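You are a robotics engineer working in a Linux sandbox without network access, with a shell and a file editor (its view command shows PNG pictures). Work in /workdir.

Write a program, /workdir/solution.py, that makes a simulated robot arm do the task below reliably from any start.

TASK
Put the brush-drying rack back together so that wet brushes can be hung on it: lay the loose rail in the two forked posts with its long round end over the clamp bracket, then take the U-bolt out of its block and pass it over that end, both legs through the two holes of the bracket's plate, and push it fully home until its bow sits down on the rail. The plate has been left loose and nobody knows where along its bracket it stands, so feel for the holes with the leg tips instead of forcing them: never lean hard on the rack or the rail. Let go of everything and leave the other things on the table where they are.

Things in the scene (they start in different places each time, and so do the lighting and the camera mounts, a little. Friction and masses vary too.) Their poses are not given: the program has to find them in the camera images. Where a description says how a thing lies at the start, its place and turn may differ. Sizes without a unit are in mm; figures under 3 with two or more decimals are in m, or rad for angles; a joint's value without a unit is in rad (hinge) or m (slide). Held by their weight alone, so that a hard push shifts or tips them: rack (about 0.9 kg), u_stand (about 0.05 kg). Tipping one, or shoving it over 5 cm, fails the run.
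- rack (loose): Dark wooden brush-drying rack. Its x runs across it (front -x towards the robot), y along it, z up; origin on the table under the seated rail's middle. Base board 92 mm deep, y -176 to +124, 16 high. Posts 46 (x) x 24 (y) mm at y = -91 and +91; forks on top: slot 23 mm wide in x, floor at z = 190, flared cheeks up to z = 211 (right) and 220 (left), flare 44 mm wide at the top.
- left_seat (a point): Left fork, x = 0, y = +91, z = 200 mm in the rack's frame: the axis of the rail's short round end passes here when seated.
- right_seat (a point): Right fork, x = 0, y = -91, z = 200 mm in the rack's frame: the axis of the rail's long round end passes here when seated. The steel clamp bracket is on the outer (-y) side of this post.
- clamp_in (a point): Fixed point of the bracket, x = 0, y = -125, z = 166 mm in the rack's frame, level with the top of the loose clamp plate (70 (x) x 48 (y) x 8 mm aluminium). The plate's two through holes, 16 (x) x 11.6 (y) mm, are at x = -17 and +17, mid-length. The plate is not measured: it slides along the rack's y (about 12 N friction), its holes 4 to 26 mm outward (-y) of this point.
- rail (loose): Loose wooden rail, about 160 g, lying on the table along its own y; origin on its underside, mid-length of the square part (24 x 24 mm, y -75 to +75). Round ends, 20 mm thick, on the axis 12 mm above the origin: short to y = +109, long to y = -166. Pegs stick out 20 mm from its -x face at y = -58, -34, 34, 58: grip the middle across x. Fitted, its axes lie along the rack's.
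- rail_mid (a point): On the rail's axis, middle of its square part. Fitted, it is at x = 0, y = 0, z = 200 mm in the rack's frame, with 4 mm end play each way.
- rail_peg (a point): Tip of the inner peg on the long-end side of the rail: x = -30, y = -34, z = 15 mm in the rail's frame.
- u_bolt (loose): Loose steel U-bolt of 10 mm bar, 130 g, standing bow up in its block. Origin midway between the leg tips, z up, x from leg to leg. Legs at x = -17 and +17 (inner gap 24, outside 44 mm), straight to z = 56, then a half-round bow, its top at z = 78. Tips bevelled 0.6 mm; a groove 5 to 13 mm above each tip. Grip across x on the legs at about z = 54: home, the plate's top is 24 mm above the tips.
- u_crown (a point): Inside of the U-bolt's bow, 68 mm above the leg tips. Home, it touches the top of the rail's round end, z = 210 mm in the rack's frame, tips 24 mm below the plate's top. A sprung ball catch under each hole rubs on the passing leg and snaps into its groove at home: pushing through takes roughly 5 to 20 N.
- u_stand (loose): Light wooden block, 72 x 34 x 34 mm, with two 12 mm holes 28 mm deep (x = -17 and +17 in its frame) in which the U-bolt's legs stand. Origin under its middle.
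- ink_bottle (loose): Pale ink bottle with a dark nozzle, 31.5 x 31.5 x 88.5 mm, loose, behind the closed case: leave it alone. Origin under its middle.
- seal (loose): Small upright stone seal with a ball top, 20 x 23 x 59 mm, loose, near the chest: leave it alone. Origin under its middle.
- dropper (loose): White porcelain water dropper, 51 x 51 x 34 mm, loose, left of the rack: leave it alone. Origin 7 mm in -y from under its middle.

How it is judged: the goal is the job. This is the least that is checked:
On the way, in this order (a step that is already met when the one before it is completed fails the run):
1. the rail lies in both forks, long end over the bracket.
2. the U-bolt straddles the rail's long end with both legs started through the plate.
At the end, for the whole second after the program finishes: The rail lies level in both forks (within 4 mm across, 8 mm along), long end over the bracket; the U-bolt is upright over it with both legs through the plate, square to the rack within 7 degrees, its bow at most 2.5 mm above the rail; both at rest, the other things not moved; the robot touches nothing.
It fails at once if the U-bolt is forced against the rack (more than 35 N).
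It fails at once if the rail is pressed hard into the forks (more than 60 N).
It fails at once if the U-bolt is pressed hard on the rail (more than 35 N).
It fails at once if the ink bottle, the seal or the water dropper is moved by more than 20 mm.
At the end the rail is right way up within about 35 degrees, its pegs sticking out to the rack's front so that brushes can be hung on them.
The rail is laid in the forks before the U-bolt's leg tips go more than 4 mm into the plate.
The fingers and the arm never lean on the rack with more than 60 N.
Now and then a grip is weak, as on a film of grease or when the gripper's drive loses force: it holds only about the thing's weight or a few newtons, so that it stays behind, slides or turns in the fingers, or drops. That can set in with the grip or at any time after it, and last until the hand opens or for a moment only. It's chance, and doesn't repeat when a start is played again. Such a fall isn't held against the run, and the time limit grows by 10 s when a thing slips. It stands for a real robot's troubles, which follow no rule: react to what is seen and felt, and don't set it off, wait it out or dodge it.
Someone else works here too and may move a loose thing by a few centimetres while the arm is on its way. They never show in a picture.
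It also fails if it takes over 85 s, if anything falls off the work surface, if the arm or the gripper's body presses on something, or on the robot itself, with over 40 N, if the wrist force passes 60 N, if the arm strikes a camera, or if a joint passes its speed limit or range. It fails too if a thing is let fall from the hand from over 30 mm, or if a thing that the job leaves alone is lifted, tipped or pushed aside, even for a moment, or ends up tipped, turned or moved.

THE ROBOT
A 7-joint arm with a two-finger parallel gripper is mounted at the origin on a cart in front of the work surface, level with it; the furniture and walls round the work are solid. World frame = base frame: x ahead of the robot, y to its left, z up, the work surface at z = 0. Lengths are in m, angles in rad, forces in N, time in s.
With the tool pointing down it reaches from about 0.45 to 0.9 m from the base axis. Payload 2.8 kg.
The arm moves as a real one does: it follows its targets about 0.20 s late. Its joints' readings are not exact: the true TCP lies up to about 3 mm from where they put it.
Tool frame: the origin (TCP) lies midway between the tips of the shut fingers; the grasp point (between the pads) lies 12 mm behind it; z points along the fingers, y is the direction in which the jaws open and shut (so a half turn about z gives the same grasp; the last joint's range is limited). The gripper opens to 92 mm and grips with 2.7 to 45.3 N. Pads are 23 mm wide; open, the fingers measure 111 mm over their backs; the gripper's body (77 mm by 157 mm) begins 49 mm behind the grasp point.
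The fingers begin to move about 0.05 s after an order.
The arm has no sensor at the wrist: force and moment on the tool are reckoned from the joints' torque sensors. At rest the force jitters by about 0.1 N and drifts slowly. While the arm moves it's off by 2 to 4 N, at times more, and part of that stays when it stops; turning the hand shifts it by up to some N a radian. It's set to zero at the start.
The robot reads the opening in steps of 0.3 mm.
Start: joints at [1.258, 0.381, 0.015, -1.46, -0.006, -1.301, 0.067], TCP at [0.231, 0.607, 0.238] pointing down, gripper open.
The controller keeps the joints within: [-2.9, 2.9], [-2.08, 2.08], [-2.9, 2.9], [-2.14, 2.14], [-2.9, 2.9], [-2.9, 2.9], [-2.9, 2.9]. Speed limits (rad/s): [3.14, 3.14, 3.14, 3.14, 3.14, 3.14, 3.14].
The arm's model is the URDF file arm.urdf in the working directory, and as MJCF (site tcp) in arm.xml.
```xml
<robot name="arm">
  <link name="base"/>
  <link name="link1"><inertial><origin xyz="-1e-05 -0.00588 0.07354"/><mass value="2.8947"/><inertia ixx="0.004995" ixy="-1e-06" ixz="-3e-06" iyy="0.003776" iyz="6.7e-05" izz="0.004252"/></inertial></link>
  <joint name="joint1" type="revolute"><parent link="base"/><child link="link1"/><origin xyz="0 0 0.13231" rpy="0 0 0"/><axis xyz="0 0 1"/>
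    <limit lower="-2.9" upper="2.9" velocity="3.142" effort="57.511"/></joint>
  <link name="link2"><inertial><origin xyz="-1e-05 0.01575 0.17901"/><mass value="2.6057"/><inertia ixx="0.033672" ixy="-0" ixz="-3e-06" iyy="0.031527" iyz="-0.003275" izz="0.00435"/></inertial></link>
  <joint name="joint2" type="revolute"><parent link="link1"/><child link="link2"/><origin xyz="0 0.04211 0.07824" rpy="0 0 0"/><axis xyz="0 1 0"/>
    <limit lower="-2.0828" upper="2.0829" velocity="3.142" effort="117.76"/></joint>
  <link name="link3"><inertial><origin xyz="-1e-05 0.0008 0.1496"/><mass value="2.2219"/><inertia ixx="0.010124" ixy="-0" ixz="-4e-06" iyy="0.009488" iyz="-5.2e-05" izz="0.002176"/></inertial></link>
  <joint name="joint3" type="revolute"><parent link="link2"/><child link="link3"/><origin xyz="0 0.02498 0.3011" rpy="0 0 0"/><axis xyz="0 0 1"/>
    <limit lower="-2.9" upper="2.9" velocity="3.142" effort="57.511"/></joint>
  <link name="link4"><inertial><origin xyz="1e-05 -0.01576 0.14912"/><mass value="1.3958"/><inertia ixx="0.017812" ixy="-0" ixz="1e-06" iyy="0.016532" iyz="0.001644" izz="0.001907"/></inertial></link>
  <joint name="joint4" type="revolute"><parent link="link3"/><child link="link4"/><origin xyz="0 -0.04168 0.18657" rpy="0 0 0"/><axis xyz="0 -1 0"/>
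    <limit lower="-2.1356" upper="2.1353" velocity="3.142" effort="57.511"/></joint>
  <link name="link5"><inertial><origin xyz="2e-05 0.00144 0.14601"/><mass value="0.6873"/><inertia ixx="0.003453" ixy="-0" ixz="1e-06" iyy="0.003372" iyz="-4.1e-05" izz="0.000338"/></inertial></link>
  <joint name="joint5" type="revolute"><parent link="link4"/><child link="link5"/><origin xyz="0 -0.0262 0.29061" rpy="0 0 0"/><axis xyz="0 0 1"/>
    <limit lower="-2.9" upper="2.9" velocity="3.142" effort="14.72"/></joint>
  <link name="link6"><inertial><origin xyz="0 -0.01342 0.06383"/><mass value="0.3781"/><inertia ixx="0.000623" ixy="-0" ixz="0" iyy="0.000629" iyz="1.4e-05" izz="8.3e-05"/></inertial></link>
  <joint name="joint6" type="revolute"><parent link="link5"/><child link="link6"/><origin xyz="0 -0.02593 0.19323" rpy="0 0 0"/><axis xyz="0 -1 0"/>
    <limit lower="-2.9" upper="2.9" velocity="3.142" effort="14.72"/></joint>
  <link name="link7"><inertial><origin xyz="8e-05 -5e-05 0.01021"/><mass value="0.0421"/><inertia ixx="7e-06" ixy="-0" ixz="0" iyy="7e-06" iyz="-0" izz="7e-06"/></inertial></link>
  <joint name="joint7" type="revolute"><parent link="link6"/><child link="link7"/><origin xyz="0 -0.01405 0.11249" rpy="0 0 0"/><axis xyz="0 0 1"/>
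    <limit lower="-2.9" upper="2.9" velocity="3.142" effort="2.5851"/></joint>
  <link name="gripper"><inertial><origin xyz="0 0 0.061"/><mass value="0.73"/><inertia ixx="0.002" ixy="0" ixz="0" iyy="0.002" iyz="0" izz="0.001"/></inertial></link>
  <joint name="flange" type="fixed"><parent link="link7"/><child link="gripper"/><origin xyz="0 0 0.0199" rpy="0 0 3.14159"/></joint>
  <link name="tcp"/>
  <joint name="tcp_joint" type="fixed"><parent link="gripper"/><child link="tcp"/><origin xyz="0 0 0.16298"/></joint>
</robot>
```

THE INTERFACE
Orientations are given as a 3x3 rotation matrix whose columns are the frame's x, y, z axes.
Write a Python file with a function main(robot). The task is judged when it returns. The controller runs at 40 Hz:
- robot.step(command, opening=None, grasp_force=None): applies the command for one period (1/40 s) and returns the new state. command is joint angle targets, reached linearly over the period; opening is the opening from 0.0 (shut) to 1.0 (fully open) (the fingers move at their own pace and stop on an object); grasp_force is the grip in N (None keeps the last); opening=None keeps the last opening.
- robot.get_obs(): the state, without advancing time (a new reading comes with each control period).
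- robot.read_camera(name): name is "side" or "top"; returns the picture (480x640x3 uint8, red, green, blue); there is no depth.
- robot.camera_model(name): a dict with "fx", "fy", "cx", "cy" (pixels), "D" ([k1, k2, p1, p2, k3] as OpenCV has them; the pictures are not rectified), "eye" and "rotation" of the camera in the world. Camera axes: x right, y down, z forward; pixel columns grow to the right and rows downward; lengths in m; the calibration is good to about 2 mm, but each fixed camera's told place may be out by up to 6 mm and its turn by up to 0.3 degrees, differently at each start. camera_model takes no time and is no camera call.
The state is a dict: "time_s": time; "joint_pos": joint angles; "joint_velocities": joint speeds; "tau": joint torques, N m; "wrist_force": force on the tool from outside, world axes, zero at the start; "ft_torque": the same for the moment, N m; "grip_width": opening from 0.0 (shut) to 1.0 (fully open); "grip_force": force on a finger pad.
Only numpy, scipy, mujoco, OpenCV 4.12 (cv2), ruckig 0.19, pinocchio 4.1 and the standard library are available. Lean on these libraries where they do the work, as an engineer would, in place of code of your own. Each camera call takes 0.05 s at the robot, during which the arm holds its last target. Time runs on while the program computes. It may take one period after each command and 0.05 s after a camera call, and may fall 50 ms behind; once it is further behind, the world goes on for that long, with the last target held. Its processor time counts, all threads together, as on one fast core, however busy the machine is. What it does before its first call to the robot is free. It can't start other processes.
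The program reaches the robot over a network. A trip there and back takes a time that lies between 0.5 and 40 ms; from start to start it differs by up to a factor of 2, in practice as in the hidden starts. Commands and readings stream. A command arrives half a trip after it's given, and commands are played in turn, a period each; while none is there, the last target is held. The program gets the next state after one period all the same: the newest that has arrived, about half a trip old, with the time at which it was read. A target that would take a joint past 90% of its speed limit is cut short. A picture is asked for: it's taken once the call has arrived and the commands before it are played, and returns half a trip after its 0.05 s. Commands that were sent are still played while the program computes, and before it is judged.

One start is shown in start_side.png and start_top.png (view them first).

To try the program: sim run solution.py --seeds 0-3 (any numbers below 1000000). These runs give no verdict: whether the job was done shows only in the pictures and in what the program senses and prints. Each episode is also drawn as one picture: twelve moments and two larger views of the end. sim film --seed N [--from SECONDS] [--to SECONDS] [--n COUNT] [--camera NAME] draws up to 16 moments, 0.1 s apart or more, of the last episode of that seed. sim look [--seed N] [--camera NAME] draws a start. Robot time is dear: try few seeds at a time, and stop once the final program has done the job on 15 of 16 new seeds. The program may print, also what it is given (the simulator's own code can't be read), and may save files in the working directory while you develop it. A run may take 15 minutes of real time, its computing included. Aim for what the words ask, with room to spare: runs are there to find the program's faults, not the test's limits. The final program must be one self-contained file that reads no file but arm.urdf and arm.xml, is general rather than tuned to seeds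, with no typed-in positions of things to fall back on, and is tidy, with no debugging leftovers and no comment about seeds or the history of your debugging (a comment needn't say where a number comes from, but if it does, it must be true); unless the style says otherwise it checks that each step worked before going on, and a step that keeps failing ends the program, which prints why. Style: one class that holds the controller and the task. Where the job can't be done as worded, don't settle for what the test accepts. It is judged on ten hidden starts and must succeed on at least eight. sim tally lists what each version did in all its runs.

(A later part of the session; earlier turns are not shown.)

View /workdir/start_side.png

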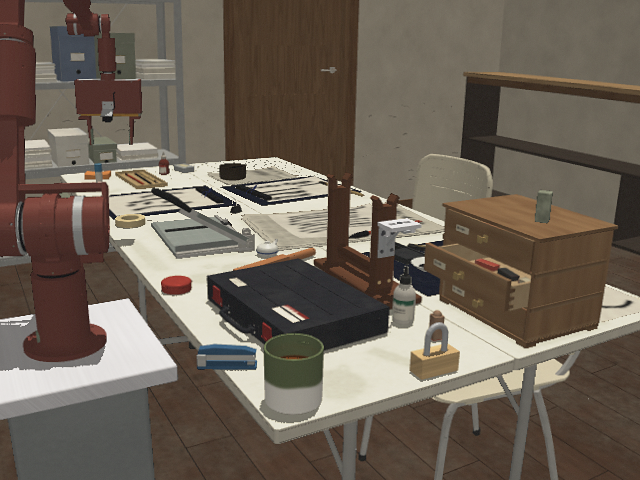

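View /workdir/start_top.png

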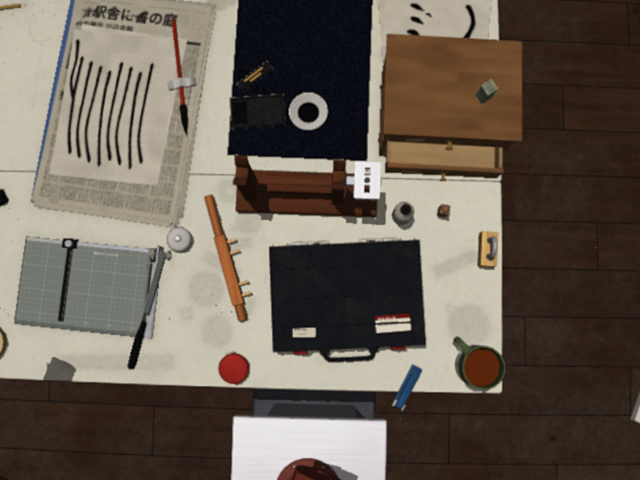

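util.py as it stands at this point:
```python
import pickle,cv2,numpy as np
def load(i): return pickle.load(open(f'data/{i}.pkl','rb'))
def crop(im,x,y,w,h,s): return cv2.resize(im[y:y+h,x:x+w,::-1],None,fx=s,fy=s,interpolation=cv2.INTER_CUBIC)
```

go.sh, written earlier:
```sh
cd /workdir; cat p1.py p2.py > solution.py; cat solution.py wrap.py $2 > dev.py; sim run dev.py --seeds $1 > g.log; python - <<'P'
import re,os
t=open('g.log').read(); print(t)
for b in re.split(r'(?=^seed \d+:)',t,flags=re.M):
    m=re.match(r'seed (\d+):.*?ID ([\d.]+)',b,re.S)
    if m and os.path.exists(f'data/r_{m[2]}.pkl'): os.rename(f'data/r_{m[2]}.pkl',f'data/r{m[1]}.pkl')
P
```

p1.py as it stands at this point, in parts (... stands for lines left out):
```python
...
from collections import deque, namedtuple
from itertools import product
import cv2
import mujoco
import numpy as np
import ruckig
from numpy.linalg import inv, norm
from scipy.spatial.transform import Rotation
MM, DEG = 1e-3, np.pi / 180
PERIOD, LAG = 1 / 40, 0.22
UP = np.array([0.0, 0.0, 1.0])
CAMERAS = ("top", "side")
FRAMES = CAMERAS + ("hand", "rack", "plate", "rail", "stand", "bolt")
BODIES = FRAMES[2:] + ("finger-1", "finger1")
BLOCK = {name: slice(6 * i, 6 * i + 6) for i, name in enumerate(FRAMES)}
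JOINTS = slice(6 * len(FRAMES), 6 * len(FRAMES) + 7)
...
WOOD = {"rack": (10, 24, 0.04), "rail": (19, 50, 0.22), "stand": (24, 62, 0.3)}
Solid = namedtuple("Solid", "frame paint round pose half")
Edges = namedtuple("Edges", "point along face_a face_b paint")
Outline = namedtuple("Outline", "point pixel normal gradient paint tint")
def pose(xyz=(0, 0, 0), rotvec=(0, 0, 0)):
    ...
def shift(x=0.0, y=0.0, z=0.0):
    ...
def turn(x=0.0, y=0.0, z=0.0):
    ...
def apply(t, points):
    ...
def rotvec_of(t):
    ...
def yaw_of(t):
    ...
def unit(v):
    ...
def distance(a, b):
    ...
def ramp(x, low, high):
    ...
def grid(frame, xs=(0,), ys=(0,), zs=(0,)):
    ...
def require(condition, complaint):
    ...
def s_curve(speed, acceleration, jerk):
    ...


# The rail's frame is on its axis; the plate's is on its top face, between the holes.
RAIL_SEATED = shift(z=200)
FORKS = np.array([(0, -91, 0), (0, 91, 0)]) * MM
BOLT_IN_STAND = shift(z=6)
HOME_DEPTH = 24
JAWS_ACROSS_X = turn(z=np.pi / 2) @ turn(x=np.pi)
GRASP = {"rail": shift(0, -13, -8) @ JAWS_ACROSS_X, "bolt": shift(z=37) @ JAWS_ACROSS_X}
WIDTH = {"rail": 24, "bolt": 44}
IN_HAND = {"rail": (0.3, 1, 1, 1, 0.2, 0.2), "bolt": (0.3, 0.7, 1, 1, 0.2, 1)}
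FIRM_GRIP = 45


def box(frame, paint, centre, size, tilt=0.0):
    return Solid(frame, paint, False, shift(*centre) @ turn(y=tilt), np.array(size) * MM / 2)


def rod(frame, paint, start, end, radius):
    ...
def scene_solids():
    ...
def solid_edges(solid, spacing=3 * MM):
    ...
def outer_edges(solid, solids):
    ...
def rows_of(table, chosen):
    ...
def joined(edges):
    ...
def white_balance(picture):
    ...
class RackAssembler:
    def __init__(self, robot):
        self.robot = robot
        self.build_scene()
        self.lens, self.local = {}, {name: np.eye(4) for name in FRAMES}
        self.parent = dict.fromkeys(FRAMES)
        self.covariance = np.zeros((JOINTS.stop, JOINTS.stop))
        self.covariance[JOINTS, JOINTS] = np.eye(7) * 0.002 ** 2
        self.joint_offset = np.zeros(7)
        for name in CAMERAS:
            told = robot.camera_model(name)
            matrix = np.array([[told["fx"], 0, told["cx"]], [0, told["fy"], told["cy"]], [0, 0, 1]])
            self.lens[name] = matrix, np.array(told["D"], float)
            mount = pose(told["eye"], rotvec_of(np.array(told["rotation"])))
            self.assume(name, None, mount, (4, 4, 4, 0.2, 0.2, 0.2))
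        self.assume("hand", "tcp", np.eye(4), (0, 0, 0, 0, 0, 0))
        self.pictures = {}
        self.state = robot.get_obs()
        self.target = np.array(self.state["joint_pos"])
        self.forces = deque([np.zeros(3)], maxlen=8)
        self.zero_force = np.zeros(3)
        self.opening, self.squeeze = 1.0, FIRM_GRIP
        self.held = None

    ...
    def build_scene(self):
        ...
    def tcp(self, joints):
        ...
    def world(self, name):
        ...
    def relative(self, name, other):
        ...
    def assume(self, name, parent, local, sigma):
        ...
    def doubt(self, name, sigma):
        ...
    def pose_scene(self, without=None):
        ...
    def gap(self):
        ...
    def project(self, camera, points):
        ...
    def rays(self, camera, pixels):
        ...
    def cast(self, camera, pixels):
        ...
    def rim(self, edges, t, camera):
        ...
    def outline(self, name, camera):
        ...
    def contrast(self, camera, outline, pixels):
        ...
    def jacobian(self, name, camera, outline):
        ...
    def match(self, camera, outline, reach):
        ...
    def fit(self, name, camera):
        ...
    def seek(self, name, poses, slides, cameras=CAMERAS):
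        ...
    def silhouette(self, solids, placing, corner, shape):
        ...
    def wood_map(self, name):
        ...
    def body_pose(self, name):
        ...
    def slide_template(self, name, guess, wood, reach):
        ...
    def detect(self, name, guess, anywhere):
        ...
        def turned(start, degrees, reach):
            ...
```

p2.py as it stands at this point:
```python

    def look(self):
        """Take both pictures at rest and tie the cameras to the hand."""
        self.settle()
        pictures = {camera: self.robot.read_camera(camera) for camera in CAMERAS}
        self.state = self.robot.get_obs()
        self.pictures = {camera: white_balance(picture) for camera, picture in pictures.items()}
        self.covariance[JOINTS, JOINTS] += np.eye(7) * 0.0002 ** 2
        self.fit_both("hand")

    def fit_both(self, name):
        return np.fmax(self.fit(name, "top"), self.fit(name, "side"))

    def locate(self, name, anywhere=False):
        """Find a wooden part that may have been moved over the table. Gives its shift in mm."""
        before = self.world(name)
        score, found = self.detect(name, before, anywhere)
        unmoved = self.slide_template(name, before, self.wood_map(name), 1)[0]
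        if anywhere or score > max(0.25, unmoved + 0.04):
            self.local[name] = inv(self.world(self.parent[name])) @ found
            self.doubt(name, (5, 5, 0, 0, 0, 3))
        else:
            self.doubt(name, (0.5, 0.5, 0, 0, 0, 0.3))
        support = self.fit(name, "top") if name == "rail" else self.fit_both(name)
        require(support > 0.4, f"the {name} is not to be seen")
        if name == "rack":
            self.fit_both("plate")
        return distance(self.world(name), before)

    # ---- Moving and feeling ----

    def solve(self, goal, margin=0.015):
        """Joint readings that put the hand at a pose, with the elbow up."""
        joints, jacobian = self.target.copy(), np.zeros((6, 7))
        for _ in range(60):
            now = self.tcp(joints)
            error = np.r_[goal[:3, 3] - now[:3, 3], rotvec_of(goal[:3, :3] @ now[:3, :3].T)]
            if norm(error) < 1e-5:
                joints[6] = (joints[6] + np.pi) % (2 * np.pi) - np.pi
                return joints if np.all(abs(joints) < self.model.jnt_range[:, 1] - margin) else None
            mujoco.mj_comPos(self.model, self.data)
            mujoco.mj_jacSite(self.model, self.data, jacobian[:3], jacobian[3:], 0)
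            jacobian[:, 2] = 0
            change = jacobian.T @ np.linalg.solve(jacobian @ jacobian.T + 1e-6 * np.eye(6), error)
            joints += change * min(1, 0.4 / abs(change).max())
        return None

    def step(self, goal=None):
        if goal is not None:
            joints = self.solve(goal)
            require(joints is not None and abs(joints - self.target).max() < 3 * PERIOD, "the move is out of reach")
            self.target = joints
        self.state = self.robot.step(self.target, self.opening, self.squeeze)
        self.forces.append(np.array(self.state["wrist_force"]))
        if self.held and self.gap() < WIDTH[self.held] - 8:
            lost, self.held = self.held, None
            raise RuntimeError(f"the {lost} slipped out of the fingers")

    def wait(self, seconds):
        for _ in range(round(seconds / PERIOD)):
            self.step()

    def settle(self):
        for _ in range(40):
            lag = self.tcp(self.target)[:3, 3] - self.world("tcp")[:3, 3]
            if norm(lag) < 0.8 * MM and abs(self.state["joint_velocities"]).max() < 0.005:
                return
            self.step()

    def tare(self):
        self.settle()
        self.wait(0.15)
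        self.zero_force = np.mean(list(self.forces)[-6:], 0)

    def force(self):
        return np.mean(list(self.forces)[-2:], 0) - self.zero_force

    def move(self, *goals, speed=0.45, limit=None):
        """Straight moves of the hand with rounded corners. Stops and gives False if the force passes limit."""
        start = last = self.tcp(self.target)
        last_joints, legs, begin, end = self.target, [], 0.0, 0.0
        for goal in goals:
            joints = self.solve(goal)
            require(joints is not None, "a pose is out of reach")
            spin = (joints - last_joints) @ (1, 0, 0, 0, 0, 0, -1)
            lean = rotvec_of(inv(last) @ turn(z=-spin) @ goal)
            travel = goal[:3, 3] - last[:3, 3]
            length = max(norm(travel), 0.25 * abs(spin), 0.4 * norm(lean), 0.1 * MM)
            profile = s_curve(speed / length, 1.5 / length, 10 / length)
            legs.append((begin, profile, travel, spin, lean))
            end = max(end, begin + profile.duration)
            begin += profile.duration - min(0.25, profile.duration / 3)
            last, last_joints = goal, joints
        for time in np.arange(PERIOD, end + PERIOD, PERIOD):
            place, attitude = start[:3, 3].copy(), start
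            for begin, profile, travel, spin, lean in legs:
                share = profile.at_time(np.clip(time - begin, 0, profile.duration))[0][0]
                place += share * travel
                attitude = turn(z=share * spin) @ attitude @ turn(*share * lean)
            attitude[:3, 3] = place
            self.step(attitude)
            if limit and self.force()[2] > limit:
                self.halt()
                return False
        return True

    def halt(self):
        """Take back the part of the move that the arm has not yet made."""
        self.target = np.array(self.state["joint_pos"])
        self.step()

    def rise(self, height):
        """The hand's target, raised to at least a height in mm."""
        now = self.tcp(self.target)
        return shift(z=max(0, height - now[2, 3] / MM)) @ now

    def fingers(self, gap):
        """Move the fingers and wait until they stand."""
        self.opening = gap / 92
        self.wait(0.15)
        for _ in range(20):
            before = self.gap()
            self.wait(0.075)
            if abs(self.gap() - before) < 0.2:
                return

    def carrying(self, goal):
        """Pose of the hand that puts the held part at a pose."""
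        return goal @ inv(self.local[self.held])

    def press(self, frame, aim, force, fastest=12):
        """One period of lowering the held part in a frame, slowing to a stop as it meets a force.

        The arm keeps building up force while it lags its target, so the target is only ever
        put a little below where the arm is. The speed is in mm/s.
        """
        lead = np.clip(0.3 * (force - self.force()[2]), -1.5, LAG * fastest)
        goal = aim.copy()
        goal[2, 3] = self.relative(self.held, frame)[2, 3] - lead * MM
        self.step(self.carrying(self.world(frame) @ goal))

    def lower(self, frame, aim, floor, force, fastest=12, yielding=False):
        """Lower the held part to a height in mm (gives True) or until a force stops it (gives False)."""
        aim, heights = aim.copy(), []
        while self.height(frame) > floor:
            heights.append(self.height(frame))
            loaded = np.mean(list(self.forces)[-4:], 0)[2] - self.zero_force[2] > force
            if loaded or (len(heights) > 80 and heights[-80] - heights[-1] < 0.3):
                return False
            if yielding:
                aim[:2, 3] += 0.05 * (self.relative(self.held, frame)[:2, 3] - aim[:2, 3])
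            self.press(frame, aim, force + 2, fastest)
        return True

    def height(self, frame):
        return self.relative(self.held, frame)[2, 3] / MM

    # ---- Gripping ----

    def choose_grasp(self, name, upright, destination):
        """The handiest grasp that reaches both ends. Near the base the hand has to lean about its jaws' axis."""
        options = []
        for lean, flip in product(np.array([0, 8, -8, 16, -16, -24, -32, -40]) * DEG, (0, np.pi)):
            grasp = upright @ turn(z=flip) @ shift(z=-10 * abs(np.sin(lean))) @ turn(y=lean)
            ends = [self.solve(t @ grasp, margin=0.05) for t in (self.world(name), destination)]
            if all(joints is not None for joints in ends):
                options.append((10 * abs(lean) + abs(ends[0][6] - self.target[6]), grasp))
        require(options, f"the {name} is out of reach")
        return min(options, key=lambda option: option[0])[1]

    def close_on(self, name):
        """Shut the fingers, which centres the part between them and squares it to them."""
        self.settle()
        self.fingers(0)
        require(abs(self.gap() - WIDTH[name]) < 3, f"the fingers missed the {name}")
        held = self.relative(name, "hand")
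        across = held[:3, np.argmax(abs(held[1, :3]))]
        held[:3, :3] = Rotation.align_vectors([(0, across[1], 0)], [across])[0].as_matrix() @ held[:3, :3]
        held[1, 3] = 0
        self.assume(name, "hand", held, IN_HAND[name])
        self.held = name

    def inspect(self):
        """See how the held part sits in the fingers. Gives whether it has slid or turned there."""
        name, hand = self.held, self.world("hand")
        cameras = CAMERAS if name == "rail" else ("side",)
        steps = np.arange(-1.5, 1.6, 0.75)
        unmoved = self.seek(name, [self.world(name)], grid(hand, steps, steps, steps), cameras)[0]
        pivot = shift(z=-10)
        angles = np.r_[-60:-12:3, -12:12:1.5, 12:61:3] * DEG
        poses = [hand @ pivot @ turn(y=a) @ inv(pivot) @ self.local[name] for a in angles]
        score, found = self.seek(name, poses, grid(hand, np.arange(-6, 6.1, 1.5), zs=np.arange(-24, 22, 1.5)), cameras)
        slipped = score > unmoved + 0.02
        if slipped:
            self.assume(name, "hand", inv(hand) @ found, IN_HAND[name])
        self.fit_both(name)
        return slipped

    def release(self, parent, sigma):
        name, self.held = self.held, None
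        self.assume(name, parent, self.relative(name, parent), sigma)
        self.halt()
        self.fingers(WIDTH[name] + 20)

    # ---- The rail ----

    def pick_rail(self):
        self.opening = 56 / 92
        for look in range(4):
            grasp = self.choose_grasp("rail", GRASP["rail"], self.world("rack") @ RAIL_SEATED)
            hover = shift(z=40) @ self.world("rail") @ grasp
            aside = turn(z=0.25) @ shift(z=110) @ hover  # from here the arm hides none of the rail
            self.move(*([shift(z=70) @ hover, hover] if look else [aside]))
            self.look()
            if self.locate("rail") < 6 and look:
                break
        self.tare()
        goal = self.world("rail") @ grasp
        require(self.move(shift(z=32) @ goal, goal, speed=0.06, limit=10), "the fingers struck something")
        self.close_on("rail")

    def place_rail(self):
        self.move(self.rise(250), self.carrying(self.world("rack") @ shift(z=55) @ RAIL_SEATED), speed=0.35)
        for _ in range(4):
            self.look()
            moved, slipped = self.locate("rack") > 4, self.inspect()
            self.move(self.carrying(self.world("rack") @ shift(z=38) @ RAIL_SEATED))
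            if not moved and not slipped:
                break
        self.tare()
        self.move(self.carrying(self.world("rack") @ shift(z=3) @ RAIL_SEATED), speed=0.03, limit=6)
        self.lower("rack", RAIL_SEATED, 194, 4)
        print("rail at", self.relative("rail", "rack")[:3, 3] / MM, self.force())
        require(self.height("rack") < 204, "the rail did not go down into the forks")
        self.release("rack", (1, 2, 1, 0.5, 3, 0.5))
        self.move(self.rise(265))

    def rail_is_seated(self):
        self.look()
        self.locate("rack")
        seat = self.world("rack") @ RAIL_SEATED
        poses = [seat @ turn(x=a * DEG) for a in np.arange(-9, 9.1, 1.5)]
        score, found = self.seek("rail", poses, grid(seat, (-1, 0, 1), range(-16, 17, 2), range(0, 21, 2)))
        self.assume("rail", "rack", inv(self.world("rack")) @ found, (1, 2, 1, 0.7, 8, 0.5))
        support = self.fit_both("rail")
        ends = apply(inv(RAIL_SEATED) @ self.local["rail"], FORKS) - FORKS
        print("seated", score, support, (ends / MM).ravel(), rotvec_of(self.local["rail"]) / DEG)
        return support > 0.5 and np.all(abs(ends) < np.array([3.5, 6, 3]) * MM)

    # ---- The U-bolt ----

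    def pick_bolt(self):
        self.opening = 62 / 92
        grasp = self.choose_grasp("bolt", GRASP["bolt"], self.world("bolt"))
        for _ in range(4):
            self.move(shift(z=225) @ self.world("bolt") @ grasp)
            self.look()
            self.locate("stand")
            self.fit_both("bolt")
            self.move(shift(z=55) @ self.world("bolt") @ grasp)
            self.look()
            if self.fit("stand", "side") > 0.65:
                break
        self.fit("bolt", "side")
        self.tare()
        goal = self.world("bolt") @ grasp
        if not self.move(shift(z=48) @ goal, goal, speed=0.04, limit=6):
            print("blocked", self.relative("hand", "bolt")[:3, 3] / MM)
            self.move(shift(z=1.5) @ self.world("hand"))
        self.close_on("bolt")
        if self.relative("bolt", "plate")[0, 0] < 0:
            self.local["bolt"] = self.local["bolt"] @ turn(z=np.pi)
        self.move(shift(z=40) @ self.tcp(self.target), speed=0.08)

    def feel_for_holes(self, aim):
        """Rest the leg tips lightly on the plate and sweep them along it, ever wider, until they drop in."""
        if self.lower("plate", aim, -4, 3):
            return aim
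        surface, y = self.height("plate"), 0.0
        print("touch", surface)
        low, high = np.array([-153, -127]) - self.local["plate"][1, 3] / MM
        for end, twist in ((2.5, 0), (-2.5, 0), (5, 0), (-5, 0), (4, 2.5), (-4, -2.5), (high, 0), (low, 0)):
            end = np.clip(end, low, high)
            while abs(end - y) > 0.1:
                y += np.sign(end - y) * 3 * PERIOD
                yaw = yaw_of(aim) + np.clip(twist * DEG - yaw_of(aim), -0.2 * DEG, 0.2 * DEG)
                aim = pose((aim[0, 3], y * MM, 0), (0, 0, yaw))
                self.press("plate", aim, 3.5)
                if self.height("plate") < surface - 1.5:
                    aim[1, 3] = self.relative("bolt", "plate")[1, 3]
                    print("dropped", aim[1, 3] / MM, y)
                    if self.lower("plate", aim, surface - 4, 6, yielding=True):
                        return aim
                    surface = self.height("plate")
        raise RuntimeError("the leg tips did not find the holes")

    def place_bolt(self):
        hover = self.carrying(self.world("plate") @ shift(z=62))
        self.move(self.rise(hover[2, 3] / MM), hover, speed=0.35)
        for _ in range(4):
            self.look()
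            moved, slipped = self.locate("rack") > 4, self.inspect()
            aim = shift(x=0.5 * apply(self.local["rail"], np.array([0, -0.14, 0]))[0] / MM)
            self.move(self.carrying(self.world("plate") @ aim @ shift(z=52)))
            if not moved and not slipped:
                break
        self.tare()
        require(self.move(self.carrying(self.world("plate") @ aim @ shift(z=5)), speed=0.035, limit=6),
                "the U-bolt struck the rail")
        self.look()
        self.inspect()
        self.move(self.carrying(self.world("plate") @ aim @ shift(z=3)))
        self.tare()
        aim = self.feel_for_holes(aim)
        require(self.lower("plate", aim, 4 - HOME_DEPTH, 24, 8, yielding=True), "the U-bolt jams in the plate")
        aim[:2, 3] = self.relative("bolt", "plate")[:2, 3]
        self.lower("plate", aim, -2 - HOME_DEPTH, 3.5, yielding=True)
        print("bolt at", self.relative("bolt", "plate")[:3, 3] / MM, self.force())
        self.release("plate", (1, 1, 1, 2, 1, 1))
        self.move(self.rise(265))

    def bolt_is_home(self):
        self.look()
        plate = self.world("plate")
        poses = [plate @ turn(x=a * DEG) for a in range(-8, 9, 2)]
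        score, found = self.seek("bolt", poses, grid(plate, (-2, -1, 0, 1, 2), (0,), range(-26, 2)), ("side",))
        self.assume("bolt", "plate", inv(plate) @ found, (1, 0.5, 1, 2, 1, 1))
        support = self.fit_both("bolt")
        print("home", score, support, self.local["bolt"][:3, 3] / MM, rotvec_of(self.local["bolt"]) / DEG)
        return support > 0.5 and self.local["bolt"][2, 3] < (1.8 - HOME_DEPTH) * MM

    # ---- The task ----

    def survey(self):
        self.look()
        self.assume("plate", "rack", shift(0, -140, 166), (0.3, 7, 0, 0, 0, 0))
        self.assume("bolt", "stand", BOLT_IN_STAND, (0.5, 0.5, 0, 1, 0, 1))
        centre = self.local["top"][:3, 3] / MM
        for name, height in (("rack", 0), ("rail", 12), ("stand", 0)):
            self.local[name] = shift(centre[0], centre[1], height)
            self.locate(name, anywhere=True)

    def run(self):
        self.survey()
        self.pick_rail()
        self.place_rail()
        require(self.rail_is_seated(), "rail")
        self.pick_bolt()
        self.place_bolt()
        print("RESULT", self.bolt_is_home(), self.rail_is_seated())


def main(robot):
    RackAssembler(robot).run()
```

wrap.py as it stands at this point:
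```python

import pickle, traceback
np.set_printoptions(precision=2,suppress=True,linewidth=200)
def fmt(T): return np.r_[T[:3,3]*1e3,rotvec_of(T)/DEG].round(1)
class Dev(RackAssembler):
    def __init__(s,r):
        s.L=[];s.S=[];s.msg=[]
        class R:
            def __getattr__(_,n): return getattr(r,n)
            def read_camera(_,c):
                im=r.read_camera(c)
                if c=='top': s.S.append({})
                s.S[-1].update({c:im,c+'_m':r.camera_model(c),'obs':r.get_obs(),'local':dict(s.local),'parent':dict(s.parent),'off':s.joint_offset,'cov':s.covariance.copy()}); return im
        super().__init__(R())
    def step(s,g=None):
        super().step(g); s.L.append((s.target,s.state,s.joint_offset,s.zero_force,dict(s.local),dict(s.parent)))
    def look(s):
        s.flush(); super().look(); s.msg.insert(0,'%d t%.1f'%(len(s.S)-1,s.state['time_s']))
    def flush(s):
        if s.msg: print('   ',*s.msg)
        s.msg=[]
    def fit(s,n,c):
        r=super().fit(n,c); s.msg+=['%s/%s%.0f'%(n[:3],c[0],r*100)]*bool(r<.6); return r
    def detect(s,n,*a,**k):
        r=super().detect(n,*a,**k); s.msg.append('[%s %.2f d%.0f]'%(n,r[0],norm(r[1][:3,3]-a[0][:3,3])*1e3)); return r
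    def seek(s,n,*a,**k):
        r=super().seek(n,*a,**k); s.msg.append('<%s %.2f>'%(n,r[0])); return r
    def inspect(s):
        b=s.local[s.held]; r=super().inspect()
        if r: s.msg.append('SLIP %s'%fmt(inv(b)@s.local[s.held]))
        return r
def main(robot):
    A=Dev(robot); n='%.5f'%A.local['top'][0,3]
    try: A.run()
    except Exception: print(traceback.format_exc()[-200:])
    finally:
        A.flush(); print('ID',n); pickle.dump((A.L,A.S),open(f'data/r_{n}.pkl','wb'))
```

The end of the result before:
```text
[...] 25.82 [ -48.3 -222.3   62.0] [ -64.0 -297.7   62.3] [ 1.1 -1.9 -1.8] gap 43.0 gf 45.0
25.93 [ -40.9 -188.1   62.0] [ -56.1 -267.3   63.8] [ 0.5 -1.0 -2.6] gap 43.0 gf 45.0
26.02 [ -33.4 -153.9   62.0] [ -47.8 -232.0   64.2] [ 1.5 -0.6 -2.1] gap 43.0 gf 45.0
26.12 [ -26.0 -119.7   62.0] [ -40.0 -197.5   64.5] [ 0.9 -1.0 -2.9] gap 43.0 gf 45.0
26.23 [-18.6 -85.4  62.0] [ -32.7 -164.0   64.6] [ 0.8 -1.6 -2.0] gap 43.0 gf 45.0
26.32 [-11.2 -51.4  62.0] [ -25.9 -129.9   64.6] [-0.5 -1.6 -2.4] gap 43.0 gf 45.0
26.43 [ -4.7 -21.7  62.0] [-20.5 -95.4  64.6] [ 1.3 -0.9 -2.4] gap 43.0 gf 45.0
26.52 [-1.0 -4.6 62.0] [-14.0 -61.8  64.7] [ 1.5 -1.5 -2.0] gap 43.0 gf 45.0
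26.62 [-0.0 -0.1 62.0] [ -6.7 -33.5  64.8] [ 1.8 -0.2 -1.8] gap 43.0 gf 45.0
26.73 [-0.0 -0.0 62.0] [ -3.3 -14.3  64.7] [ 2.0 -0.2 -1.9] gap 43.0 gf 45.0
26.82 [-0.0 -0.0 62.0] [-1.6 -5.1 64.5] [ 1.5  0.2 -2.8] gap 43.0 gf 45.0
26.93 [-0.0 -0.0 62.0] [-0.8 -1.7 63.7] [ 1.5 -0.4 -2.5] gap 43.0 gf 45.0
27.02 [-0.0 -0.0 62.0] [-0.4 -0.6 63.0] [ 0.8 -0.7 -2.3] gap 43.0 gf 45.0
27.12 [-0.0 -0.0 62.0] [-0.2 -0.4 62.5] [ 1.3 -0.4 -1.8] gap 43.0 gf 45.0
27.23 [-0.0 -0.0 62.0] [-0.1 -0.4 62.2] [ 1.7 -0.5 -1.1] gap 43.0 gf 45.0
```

```bash
cd /workdir; cat > dips.py <<'E'
import sys; from util import *
for s in sys.argv[1:]:
    L,S=load('r'+s); print(s,[(round(l[1]['time_s'],2),round(l[1]['grip_force'],1),round(l[1]['grip_width']*92,1)) for l in L if 'hand' in (l[5]['rail'],l[5]['bolt']) and abs(l[1]['grip_force']-45)>2 and l[1]['grip_width']<.485][:25])
E
python dips.py 0 1 2 3 4 5 6 12 13 14 15
```

```text
0 [(38.45, 0.4, 44.3)]
1 [(19.27, 33.7, 43.3), (19.29, 14.2, 43.6), (19.32, 6.4, 43.9), (19.34, 4.6, 43.9), (19.37, 4.1, 43.9), (19.39, 3.9, 43.9), (19.42, 3.9, 43.9), (19.44, 3.8, 43.9), (19.47, 3.8, 43.9)]
2 [(40.03, 13.6, 43.6)]
3 []
4 [(25.4, 25.2, 43.3), (25.43, 13.2, 43.6), (25.45, 10.5, 43.9), (25.48, 9.7, 43.9), (25.5, 9.4, 43.9), (25.52, 9.4, 43.6)]
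5 []
6 []
12 []
13 []
14 []
15 []
```

```bash
cd /workdir; python - <<'E'
s=open('p1.py').read()
a=s.index('JAWS_ACROSS_X ='); b=s.index('FIRM_GRIP = 45')
s=s[:a]+'''JAWS_ACROSS_Y = turn(x=np.pi)
JAWS_ACROSS_X = turn(z=np.pi / 2) @ JAWS_ACROSS_Y
RAIL_GRASP = Grasp(shift(0, -13, -8) @ JAWS_ACROSS_X, 24)
BOLT_GRASP = Grasp(shift(z=37) @ JAWS_ACROSS_X, 44)
ONE_LEG_GRASP = Grasp(shift(-25, 0, 37) @ JAWS_ACROSS_Y, 10)
'''+s[b:]
s=s.replace('Solid = n','Grasp = namedtuple("Grasp", "pose width")\nSolid = n')
s=s.replace("        self.held = None\n","        self.held = self.grasp = self.furniture = None\n        self.park = self.tcp(self.target)\n")
open('p1.py','w').write(s)

s=open('p2.py').read()
s=s.replace("WIDTH[self.held] - 8","self.grasp.width - 6").replace("s_curve(speed / length, 1.5 / length, 10 / length)","s_curve(speed / length, (0.8 if self.held else 1.5) / length, 10 / length)")
s=s[:s.index('    # ---- Gripping')]+'''    # ---- Gripping ----

    def choose_grasp(self, name, upright, destination):
        """Plan the handiest grasp that reaches both ends. Near the base the hand must lean about its jaws' axis."""
        options = []
        for lean, flip in product(np.array([0, 8, -8, 16, -16, -24, -32, -40]) * DEG, (0, np.pi)):
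            hand = upright.pose @ turn(z=flip) @ shift(z=-10 * abs(np.sin(lean))) @ turn(y=lean)
            ends = [self.solve(t @ hand, margin=0.05) for t in (self.world(name), destination)]
            if all(joints is not None for joints in ends):
                options.append((10 * abs(lean) + abs(ends[0][6] - self.target[6]), hand))
        require(options, f"the {name} is out of reach")
        self.grasp = Grasp(min(options, key=lambda option: option[0])[1], upright.width)

    def over(self, name, height):
        """Pose of the hand some mm above the planned grasp."""
        return shift(z=height) @ self.world(name) @ self.grasp.pose

    def reach_for(self, name, height):
        """Go down round a part from some mm above it. Gives False if something is in the way."""
        self.move(self.over(name, height))
        self.tare()
        return self.move(self.over(name, 0), speed=0.04, limit=7)

    def close_on(self, name):
        """Shut the fingers, which centres the part between them and squares it to them."""
        self.settle()
        self.fingers(0)
        require(abs(self.gap() - self.grasp.width) < 3, f"the fingers missed the {name}")
        held = self.relative(name, "hand")
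        across = held[:3, np.argmax(abs(held[1, :3]))]
        held[:3, :3] = Rotation.align_vectors([(0, across[1], 0)], [across])[0].as_matrix() @ held[:3, :3]
        held[1, 3] = 0
        self.hold(name, held, 0.7)

    def hold(self, name, in_hand, sigma):
        """Take a part as held: unsure by sigma (mm, degrees) in the plane of the pads, and by little across it."""
        jaws = abs(in_hand[1, :3])
        self.assume(name, "hand", in_hand, 0.25 + sigma * np.r_[1 - jaws, jaws])
        self.held = name

    def inspect(self, swing=60):
        """See how the held part sits in the fingers. Gives whether it has slid, or turned by up to swing degrees."""
        name, hand = self.held, self.world("hand")
        cameras = CAMERAS if name == "rail" else ("side",)
        steps = (-1, 0, 1)
        unmoved = self.seek(name, [self.world(name)], grid(hand, steps, steps, steps), cameras)[0]
        pivot = shift(z=-10)
        angles = np.r_[-60:-12:3, -12:12:1.5, 12:61:3]
        poses = [hand @ pivot @ turn(y=a * DEG) @ inv(pivot) @ self.local[name] for a in angles if abs(a) <= swing]
        sideways = np.arange(-8, 9, 2) if name == "rail" else (0,)
        score, found = self.seek(name, poses, grid(hand, sideways, zs=np.arange(-24, 22, 1.5)), cameras)
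        slipped = score > unmoved + 0.02
        if slipped:
            self.hold(name, inv(hand) @ found, 1.2)
        self.fit_both(name)
        return slipped

    def hover(self, frame, aim):
        """Bring the held part to a pose by the rack, and correct for a slip or a moved rack."""
        for _ in range(4):
            goal = self.carrying(self.world(frame) @ aim)
            self.move(self.rise(goal[2, 3] / MM), goal, speed=0.35)
            self.look()
            moved, slipped = self.locate("rack") > 4, self.inspect()
            if not moved and not slipped:
                return

    def release(self, parent):
        name, self.held = self.held, None
        self.assume(name, parent, self.relative(name, parent), np.ones(6))
        self.halt()
        self.fingers(self.grasp.width * 1.2 + 8)

    def stand_back(self):
        """Open the hand, take it out of the cameras' way and look."""
        self.fingers(self.grasp.width * 1.2 + 8)
        raised = self.rise(280)
        bearing = np.arctan2(self.park[1, 3], self.park[0, 3]) - np.arctan2(raised[1, 3], raised[0, 3])
        self.move(raised, *(turn(z=share * bearing) @ raised for share in (0.35, 0.7)))
        self.look()
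        self.locate("rack")

    # ---- The rail ----

    def pick_rail(self):
        self.opening = 56 / 92
        for look in range(5):
            self.choose_grasp("rail", RAIL_GRASP, self.world("rack") @ RAIL_SEATED)
            aside = turn(z=0.25) @ self.over("rail", 150)  # from here the arm hides none of the rail
            self.move(*([self.over("rail", 110), self.over("rail", 36)] if look else [aside]))
            self.look()
            if self.locate("rail") < 6 and look:
                break
        require(self.reach_for("rail", 32), "the fingers struck something by the rail")
        self.close_on("rail")

    def place_rail(self):
        self.hover("rack", shift(z=55) @ RAIL_SEATED)
        self.move(self.carrying(self.world("rack") @ shift(z=34) @ RAIL_SEATED))
        self.tare()
        self.move(self.carrying(self.world("rack") @ shift(z=3) @ RAIL_SEATED), speed=0.03, limit=6)
        self.lower("rack", RAIL_SEATED, 194, 4)
        print("rail at", self.relative("rail", "rack")[:3, 3] / MM, self.force())
        require(self.height("rack") < 205, "the rail did not go down into the forks")
        self.release("rack")
        self.move(self.rise(265))

    def rail_is_seated(self):
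        self.locate("rack")
        seat = self.world("rack") @ RAIL_SEATED
        poses = [seat @ turn(x=a * DEG) for a in np.arange(-9, 9.1, 1.5)]
        score, found = self.seek("rail", poses, grid(seat, (-1.5, 0, 1.5), range(-16, 17, 2), range(0, 21, 2)))
        self.assume("rail", "rack", inv(self.world("rack")) @ found, (1, 2, 1, 0.7, 8, 0.5))
        support = self.fit_both("rail")
        ends = apply(inv(RAIL_SEATED) @ self.local["rail"], FORKS) - FORKS
        print("seated %.2f %.2f" % (score, support), (ends / MM).ravel(), rotvec_of(self.local["rail"]) / DEG)
        return support > 0.5 and np.all(abs(ends) < np.array([3.8, 6, 3]) * MM)

    # ---- The U-bolt ----

    def face_front(self):
        """The U-bolt looks the same after a half turn: take its x to point the way the rack's does."""
        if self.relative("bolt", "rack")[0, 0] < 0:
            self.local["bolt"] = self.local["bolt"] @ turn(z=np.pi)

    def furniture_in_way(self):
        """Whether wooden furniture shows where the hand's body would be in the usual grasp."""
        bolt = self.world("bolt")
        body = bolt[:3, 3] + grid(bolt, range(70, 116, 3), range(-40, 41, 4), (110,))
        u, v = np.clip(self.project("top", body), 0, (639, 479)).astype(int).T
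        return self.furniture[v, u].mean() > 0.1

    def pick_bolt(self):
        for _ in range(4):
            self.face_front()
            self.choose_grasp("bolt", BOLT_GRASP, self.world("bolt"))
            if self.cramped or self.furniture_in_way():
                self.grasp = ONE_LEG_GRASP
            self.opening = (self.grasp.width + 18) / 92
            self.move(self.rise(265), self.over("bolt", 225))
            self.look()
            if self.locate("stand") > 6:
                continue
            self.fit_both("bolt")
            self.move(self.over("bolt", 50))
            self.look()
            if self.fit("stand", "side") > 0.65:
                break
        self.fit("bolt", "side")
        if not self.reach_for("bolt", 48):
            self.cramped = self.grasp is not ONE_LEG_GRASP
            raise RuntimeError("the hand struck something by the U-bolt")
        self.close_on("bolt")
        self.move(shift(z=6) @ self.tcp(self.target), speed=0.015)
        self.move(shift(z=34) @ self.tcp(self.target), speed=0.08)

    def feel_for_holes(self, aim):
        """Rest the leg tips lightly on the plate and sweep them along it, ever wider, until they drop in."""
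        if self.lower("plate", aim, -5, 3):
            return
        surface, y = self.height("plate"), 0.0
        print("touch", surface)
        low, high = np.array([-153, -127]) - self.local["plate"][1, 3] / MM
        for end, twist in ((2.5, 0), (-2.5, 0), (5, 0), (-5, 0), (4, 2.5), (-4, -2.5), (high, 0), (low, 0)):
            end = np.clip(end, low, high)
            while abs(end - y) > 0.1:
                y += np.sign(end - y) * 3 * PERIOD
                yaw = yaw_of(aim) + np.clip(twist * DEG - yaw_of(aim), -0.2 * DEG, 0.2 * DEG)
                aim = pose((aim[0, 3], y * MM, 0), (0, 0, yaw))
                self.press("plate", aim, 3.5)
                if self.height("plate") < surface - 1.5:
                    aim[1, 3] = self.relative("bolt", "plate")[1, 3]
                    print("dropped", aim[1, 3] / MM, y)
                    if self.lower("plate", aim, min(surface, 0) - 5, 6, yielding=True):
                        return
                    surface = self.height("plate")
        raise RuntimeError("the leg tips did not find the holes")

    def start_legs(self):
        """Pass the U-bolt over the rail and get both tips into the plate."""
        self.hover("plate", shift(z=62))
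        aim = pose((apply(self.local["rail"], self.local["plate"][:3, 3] * (0, 1, 0))[0] / 2, 0, 0))
        self.move(self.carrying(self.world("plate") @ aim @ shift(z=50)))
        self.tare()
        self.move(self.carrying(self.world("plate") @ aim @ shift(z=4)), speed=0.035, limit=6)
        self.look()
        if self.inspect(12):
            self.move(self.carrying(self.world("plate") @ aim @ shift(z=max(4, self.height("plate")))), speed=0.03)
        require(self.height("plate") < 10, "the U-bolt struck the rail")
        self.tare()
        for _ in range(3):
            self.feel_for_holes(aim)
            self.look()
            if self.inspect(12) or self.state["grip_force"] < FIRM_GRIP / 2:
                self.release("plate")
                self.move(self.over("bolt", 0), speed=0.05)
                self.close_on("bolt")
            if self.height("plate") < -3:
                return
        raise RuntimeError("the legs do not start through the plate")

    def place_bolt(self):
        if self.height("plate") > -3 or distance(self.world("bolt"), self.world("plate")) > 30:
            self.start_legs()
        now = self.relative("bolt", "plate")
        aim = pose(now[:3, 3], (0, 0, yaw_of(now)))
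        require(self.lower("plate", aim, 3.5 - HOME_DEPTH, 24, 8, yielding=True), "the U-bolt jams in the plate")
        # Past the catches only a light push is wanted: a harder one levers the rail out of the left fork.
        aim[:2, 3] = self.relative("bolt", "plate")[:2, 3]
        self.lower("plate", aim, -1.5 - HOME_DEPTH, 3 + np.clip(self.force()[2], 0.5, 15), yielding=True)
        print("bolt at", self.relative("bolt", "plate")[:3, 3] / MM, self.force())
        self.release("plate")
        self.move(self.rise(265))

    def bolt_is_home(self):
        self.locate("rack")
        plate = self.world("plate")
        poses = [plate @ turn(x=a * DEG) for a in range(-8, 9, 2)]
        score, found = self.seek("bolt", poses, grid(plate, range(-2, 3), zs=range(-26, 2)), ("side",))
        self.assume("bolt", "plate", inv(plate) @ found, (1, 0.5, 1, 2, 1, 1))
        support = self.fit_both("bolt")
        print("home %.2f %.2f" % (score, support), self.local["bolt"][:3, 3] / MM, rotvec_of(self.local["bolt"]) / DEG)
        return support > 0.5 and self.local["bolt"][2, 3] < (2.3 - HOME_DEPTH) * MM

    # ---- The task ----

    def survey(self):
        self.look()
        self.assume("plate", "rack", shift(0, -140, 166), (0.3, 7, 0, 0, 0, 0))
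        self.assume("bolt", "stand", BOLT_IN_STAND, (0.5, 0.5, 0, 1, 0, 1))
        centre = self.local["top"][:3, 3] / MM
        for name, height in (("rack", 0), ("rail", 12), ("stand", 0)):
            self.local[name] = shift(centre[0], centre[1], height)
            self.locate(name, anywhere=True)
        self.furniture, self.cramped = self.wood_map("stand") > 0, False

    def run(self):
        self.survey()
        self.pick_rail()
        self.place_rail()
        self.look()
        require(self.rail_is_seated(), "rail")
        self.pick_bolt()
        self.place_bolt()
        self.look()
        print("RESULT", self.bolt_is_home(), self.rail_is_seated())


def main(robot):
    RackAssembler(robot).run()
'''
open('p2.py','w').write(s)
s=open('wrap.py').read()
s=s.replace("    except Exception: print(traceback.format_exc()[-200:])","    except Exception:\n        print(traceback.format_exc()[-200:])\n        if not A.held: A.stand_back()")
s=s.replace("A.flush(); print('ID',n);","""A.flush(); w=[(round(l[1]['time_s'],1),round(l[1]['grip_force'],1)) for l in A.L if 'hand' in (l[5]['rail'],l[5]['bolt']) and l[1]['grip_force']<40]; print('ID',n,('WEAK',w[0],w[len(w)//2],w[-1]) if w else '');""")
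open('wrap.py','w').write(s)
E
sed -i 's/print(t)/print(re.sub(r"peaks \\(.*?\\): |  printed:\\n|seed \\d+ drawn, picture: ","",t))/' go.sh; bash go.sh 15-22
```

```text
seed 15: ran (33.32 s, 2.86 s of it while the program computed)
  {'wrist_N': 9.41, 'joint_speed': 0.48}
        0 t0.2 [rack 0.73 d316] [rail 0.81 d249] [stand 0.67 d366]
        1 t3.3 [rail 0.82 d0]
        2 t5.2 [rail 0.37 d0]
    rail at [  0.16  -0.06 200.46] [-0.99  0.87  4.29]
        3 t10.8 [rack 0.43 d3] <rail 0.61> <rail 0.61>
    seated 0.63 0.86 [-1.59 -0.38  0.5  -1.75 -0.39 -0.53] [-0.32 -7.88  0.07]
        4 t17.1 [rack 0.49 d3] <rail 0.63>
        5 t20.4 [stand 0.40 d4]
        6 t22.2
        7 t28.9 [rack 0.42 d3] <bolt 0.60> <bolt 0.59>
    t_legs()
        ~~~~~~~~~~~~~~~^^
      File "/workdir/dev.py", line 849, in start_legs
        if self.inspect(12):
           ~~~~~~~~~~~~^^^^
    TypeError: Dev.inspect() takes 1 positional argument but 2 were given
    
        8 t31.9
    ID 0.36112 
seed 16: ran (33.73 s, 2.95 s of it while the program computed)
  {'wrist_N': 3.56, 'joint_speed': 0.5}; upsets: ['rail was moved 20 mm at 2.0 s']
        0 t0.2 [rack 0.79 d298] [rail 0.87 d244] [stand 0.69 d347]
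        1 t3.3 [rail 0.88 d20]
        2 t5.6 [rail 0.33 d0]
    rail at [  0.2    0.06 201.25] [-1.38  0.37  4.04]
        3 t11.7 [rack 0.39 d4] <rail 0.66> <rail 0.66>
    seated 0.65 0.90 [-0.37 -0.15  0.69 -1.07 -0.15  0.43] [-0.07 -8.58  0.23]
        4 t17.8 [rack 0.50 d2] <rail 0.65> rai/t56
        5 t21.0 [stand 0.49 d2]
        6 t22.8
        7 t29.3 han/t49 [rack 0.51 d3] pla/s59 <bolt 0.53> <bolt 0.52>
    t_legs()
        ~~~~~~~~~~~~~~~^^
      File "/workdir/dev.py", line 849, in start_legs
        if self.inspect(12):
           ~~~~~~~~~~~~^^^^
    TypeError: Dev.inspect() takes 1 positional argument but 2 were given
    
        8 t32.4 han/t36
    ID 0.35507 
seed 17: ran (35.15 s, 4.32 s of it while the program computed)
  {'wrist_N': 2.6, 'joint_speed': 0.54}
        0 t0.1 [rack 0.76 d215] [rail 0.63 d232] [stand 0.60 d336]
        1 t3.1 [rail 0.63 d0]
        2 t5.2 [rail 0.31 d0]
        3 t11.0 [rack 0.40 d8] <rail 0.57> <rail 0.66> SLIP [-0.   1.2 -3.   1.4  0.1 -0.2]
    rail at [  0.01  -0.07 201.07] [-1.06  1.73  4.1 ]
        4 t13.5 [rack 0.39 d17] <rail 0.66> <rail 0.66>
    seated 0.67 0.83 [-1.93  0.06  0.99 -2.    0.06  0.78] [-0.07 -2.89  0.02]
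        5 t19.6 [rack 0.50 d3] <rail 0.67>
        6 t22.7 [stand 0.59 d2]
        7 t24.4
        8 t30.8 [rack 0.58 d4] <bolt 0.55> <bolt 0.54>
    t_legs()
        ~~~~~~~~~~~~~~~^^
      File "/workdir/dev.py", line 849, in start_legs
        if self.inspect(12):
           ~~~~~~~~~~~~^^^^
    TypeError: Dev.inspect() takes 1 positional argument but 2 were given
    
        9 t33.8
    ID 0.37828 ('WEAK', (8.7, 25.3), (8.7, 14.5), (8.7, 12.0))
seed 18: ran (12.87 s, 1.04 s of it while the program computed)
  {'wrist_N': 1.92, 'joint_speed': 0.37}; upsets: ['rail was moved 35 mm at 2.2 s']
        0 t0.2 [rack 0.74 d333] [rail 0.84 d272] [stand 0.60 d330]
        1 t3.3 [rail 0.71 d35]
    al),dict(s.parent)))
        ~~~~~~~~~~~~^^^
      File "/workdir/dev.py", line 562, in step
        raise RuntimeError(f"the {lost} slipped out of the fingers")
    RuntimeError: the rail slipped out of the fingers
    
        2 t5.4 [rail 0.47 d0]
        3 t11.4 [rack 0.76 d0]
    ID 0.35212 ('WEAK', (8.0, 20.2), (9.7, 0.0), (11.3, 0.0))
seed 19: ran (33.62 s, 3.01 s of it while the program computed)
  {'wrist_N': 4.02, 'joint_speed': 0.38}
        0 t0.1 [rack 0.71 d327] [rail 0.76 d234] [stand 0.56 d276]
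        1 t3.3 [rail 0.79 d0]
        2 t5.5 [rail 0.39 d0]
    rail at [  0.45   0.14 201.55] [-0.95 -1.04  4.41]
        3 t11.3 han/t17 [rack 0.39 d2] <rail 0.67> <rail 0.66>
    seated 0.66 0.87 [-1.81  0.09  0.66 -1.92  0.09  0.66] [ 0.   -9.55  0.03]
        4 t17.3 han/t30 [rack 0.53 d3] <rail 0.66>
        5 t20.7 [stand 0.38 d3]
        6 t22.5
        7 t29.2 [rack 0.57 d3] <bolt 0.54> <bolt 0.53>
    t_legs()
        ~~~~~~~~~~~~~~~^^
      File "/workdir/dev.py", line 849, in start_legs
        if self.inspect(12):
           ~~~~~~~~~~~~^^^^
    TypeError: Dev.inspect() takes 1 positional argument but 2 were given
    
        8 t32.2
    ID 0.36264 
seed 20: ran (22.79 s, 3.02 s of it while the program computed)
  {'wrist_N': 2.58, 'joint_speed': 0.34}; upsets: ['rail was moved 26 mm at 2.0 s']
        0 t0.2 [rack 0.79 d244] [rail 0.85 d234] [stand 0.47 d591] sta/t40 sta/s2
        1 t3.4 [rail 0.84 d26]
        2 t5.3 [rail 0.28 d0]
    rail at [  0.03   0.   200.92] [0.16 0.08 4.08]
        3 t10.9 han/t59 [rack 0.40 d7] <rail 0.67> <rail 0.66>
    seated 0.67 0.99 [-1.74 -0.81  0.57 -1.53 -0.81  0.87] [ 0.09 -8.34 -0.07]
    a pose is out of reach")
        ~~~~~~~^^^^^^^^^^^^^^^^^^^^^^^^^^^^^^^^^^^^^^^^^^^^^^
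      File "/workdir/dev.py", line 85, in require
        raise RuntimeError(complaint)
    RuntimeError: a pose is out of reach
    
        4 t17.0 [rack 0.55 d3] <rail 0.67>
        5 t21.4 [rack 0.79 d3]
    ID 0.38764 
seed 21: ran (33.44 s, 3.36 s of it while the program computed)
  {'wrist_N': 2.9, 'joint_speed': 0.37}
        0 t0.1 [rack 0.75 d316] [rail 0.80 d275] [stand 0.56 d285]
        1 t3.3 [rail 0.80 d0]
        2 t5.5 [rail 0.59 d0]
    rail at [ -0.06   0.13 201.14] [0.25 0.41 4.12]
        3 t11.1 [rack 0.34 d3] <rail 0.66> <rail 0.65>
    seated 0.63 0.81 [-1.15  0.19  0.57  0.04  0.18 -0.28] [ -0.3  -11.31  -0.35]
        4 t17.4 [rack 0.49 d3] <rail 0.63>
        5 t20.7 [stand 0.31 d13]
        6 t22.5
        7 t29.0 [rack 0.58 d3] <bolt 0.55> <bolt 0.55>
    t_legs()
        ~~~~~~~~~~~~~~~^^
      File "/workdir/dev.py", line 849, in start_legs
        if self.inspect(12):
           ~~~~~~~~~~~~^^^^
    TypeError: Dev.inspect() takes 1 positional argument but 2 were given
    
        8 t32.1
    ID 0.38020 
seed 22: ran (33.05 s, 3.14 s of it while the program computed)
  {'wrist_N': 2.59, 'joint_speed': 0.58}
        0 t0.2 [rack 0.80 d213] [rail 0.89 d287] [stand 0.68 d329]
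        1 t3.4 [rail 0.88 d0]
        2 t5.6 [rail 0.50 d0]
    rail at [  0.01   0.01 200.91] [ 1.12 -0.89  4.1 ]
        3 t11.2 [rack 0.41 d2] <rail 0.66> <rail 0.65>
    seated 0.64 0.82 [-2.32 -0.02  0.83 -1.45 -0.03  0.47] [-0.12 -2.29 -0.27]
        4 t17.3 [rack 0.48 d2] <rail 0.64>
        5 t20.4 [stand 0.65 d2]
        6 t22.2
        7 t28.6 [rack 0.60 d2] pla/s50 <bolt 0.57> <bolt 0.57>
    t_legs()
        ~~~~~~~~~~~~~~~^^
      File "/workdir/dev.py", line 849, in start_legs
        if self.inspect(12):
           ~~~~~~~~~~~~^^^^
    TypeError: Dev.inspect() takes 1 positional argument but 2 were given
    
        8 t31.7
    ID 0.38359 
/workdir/pics/film_40_15.png
/workdir/pics/film_40_16.png
/workdir/pics/film_40_17.png
/workdir/pics/film_40_18.png
/workdir/pics/film_40_19.png
/workdir/pics/film_40_20.png
/workdir/pics/film_40_21.png
/workdir/pics/film_40_22.png
8 run
```

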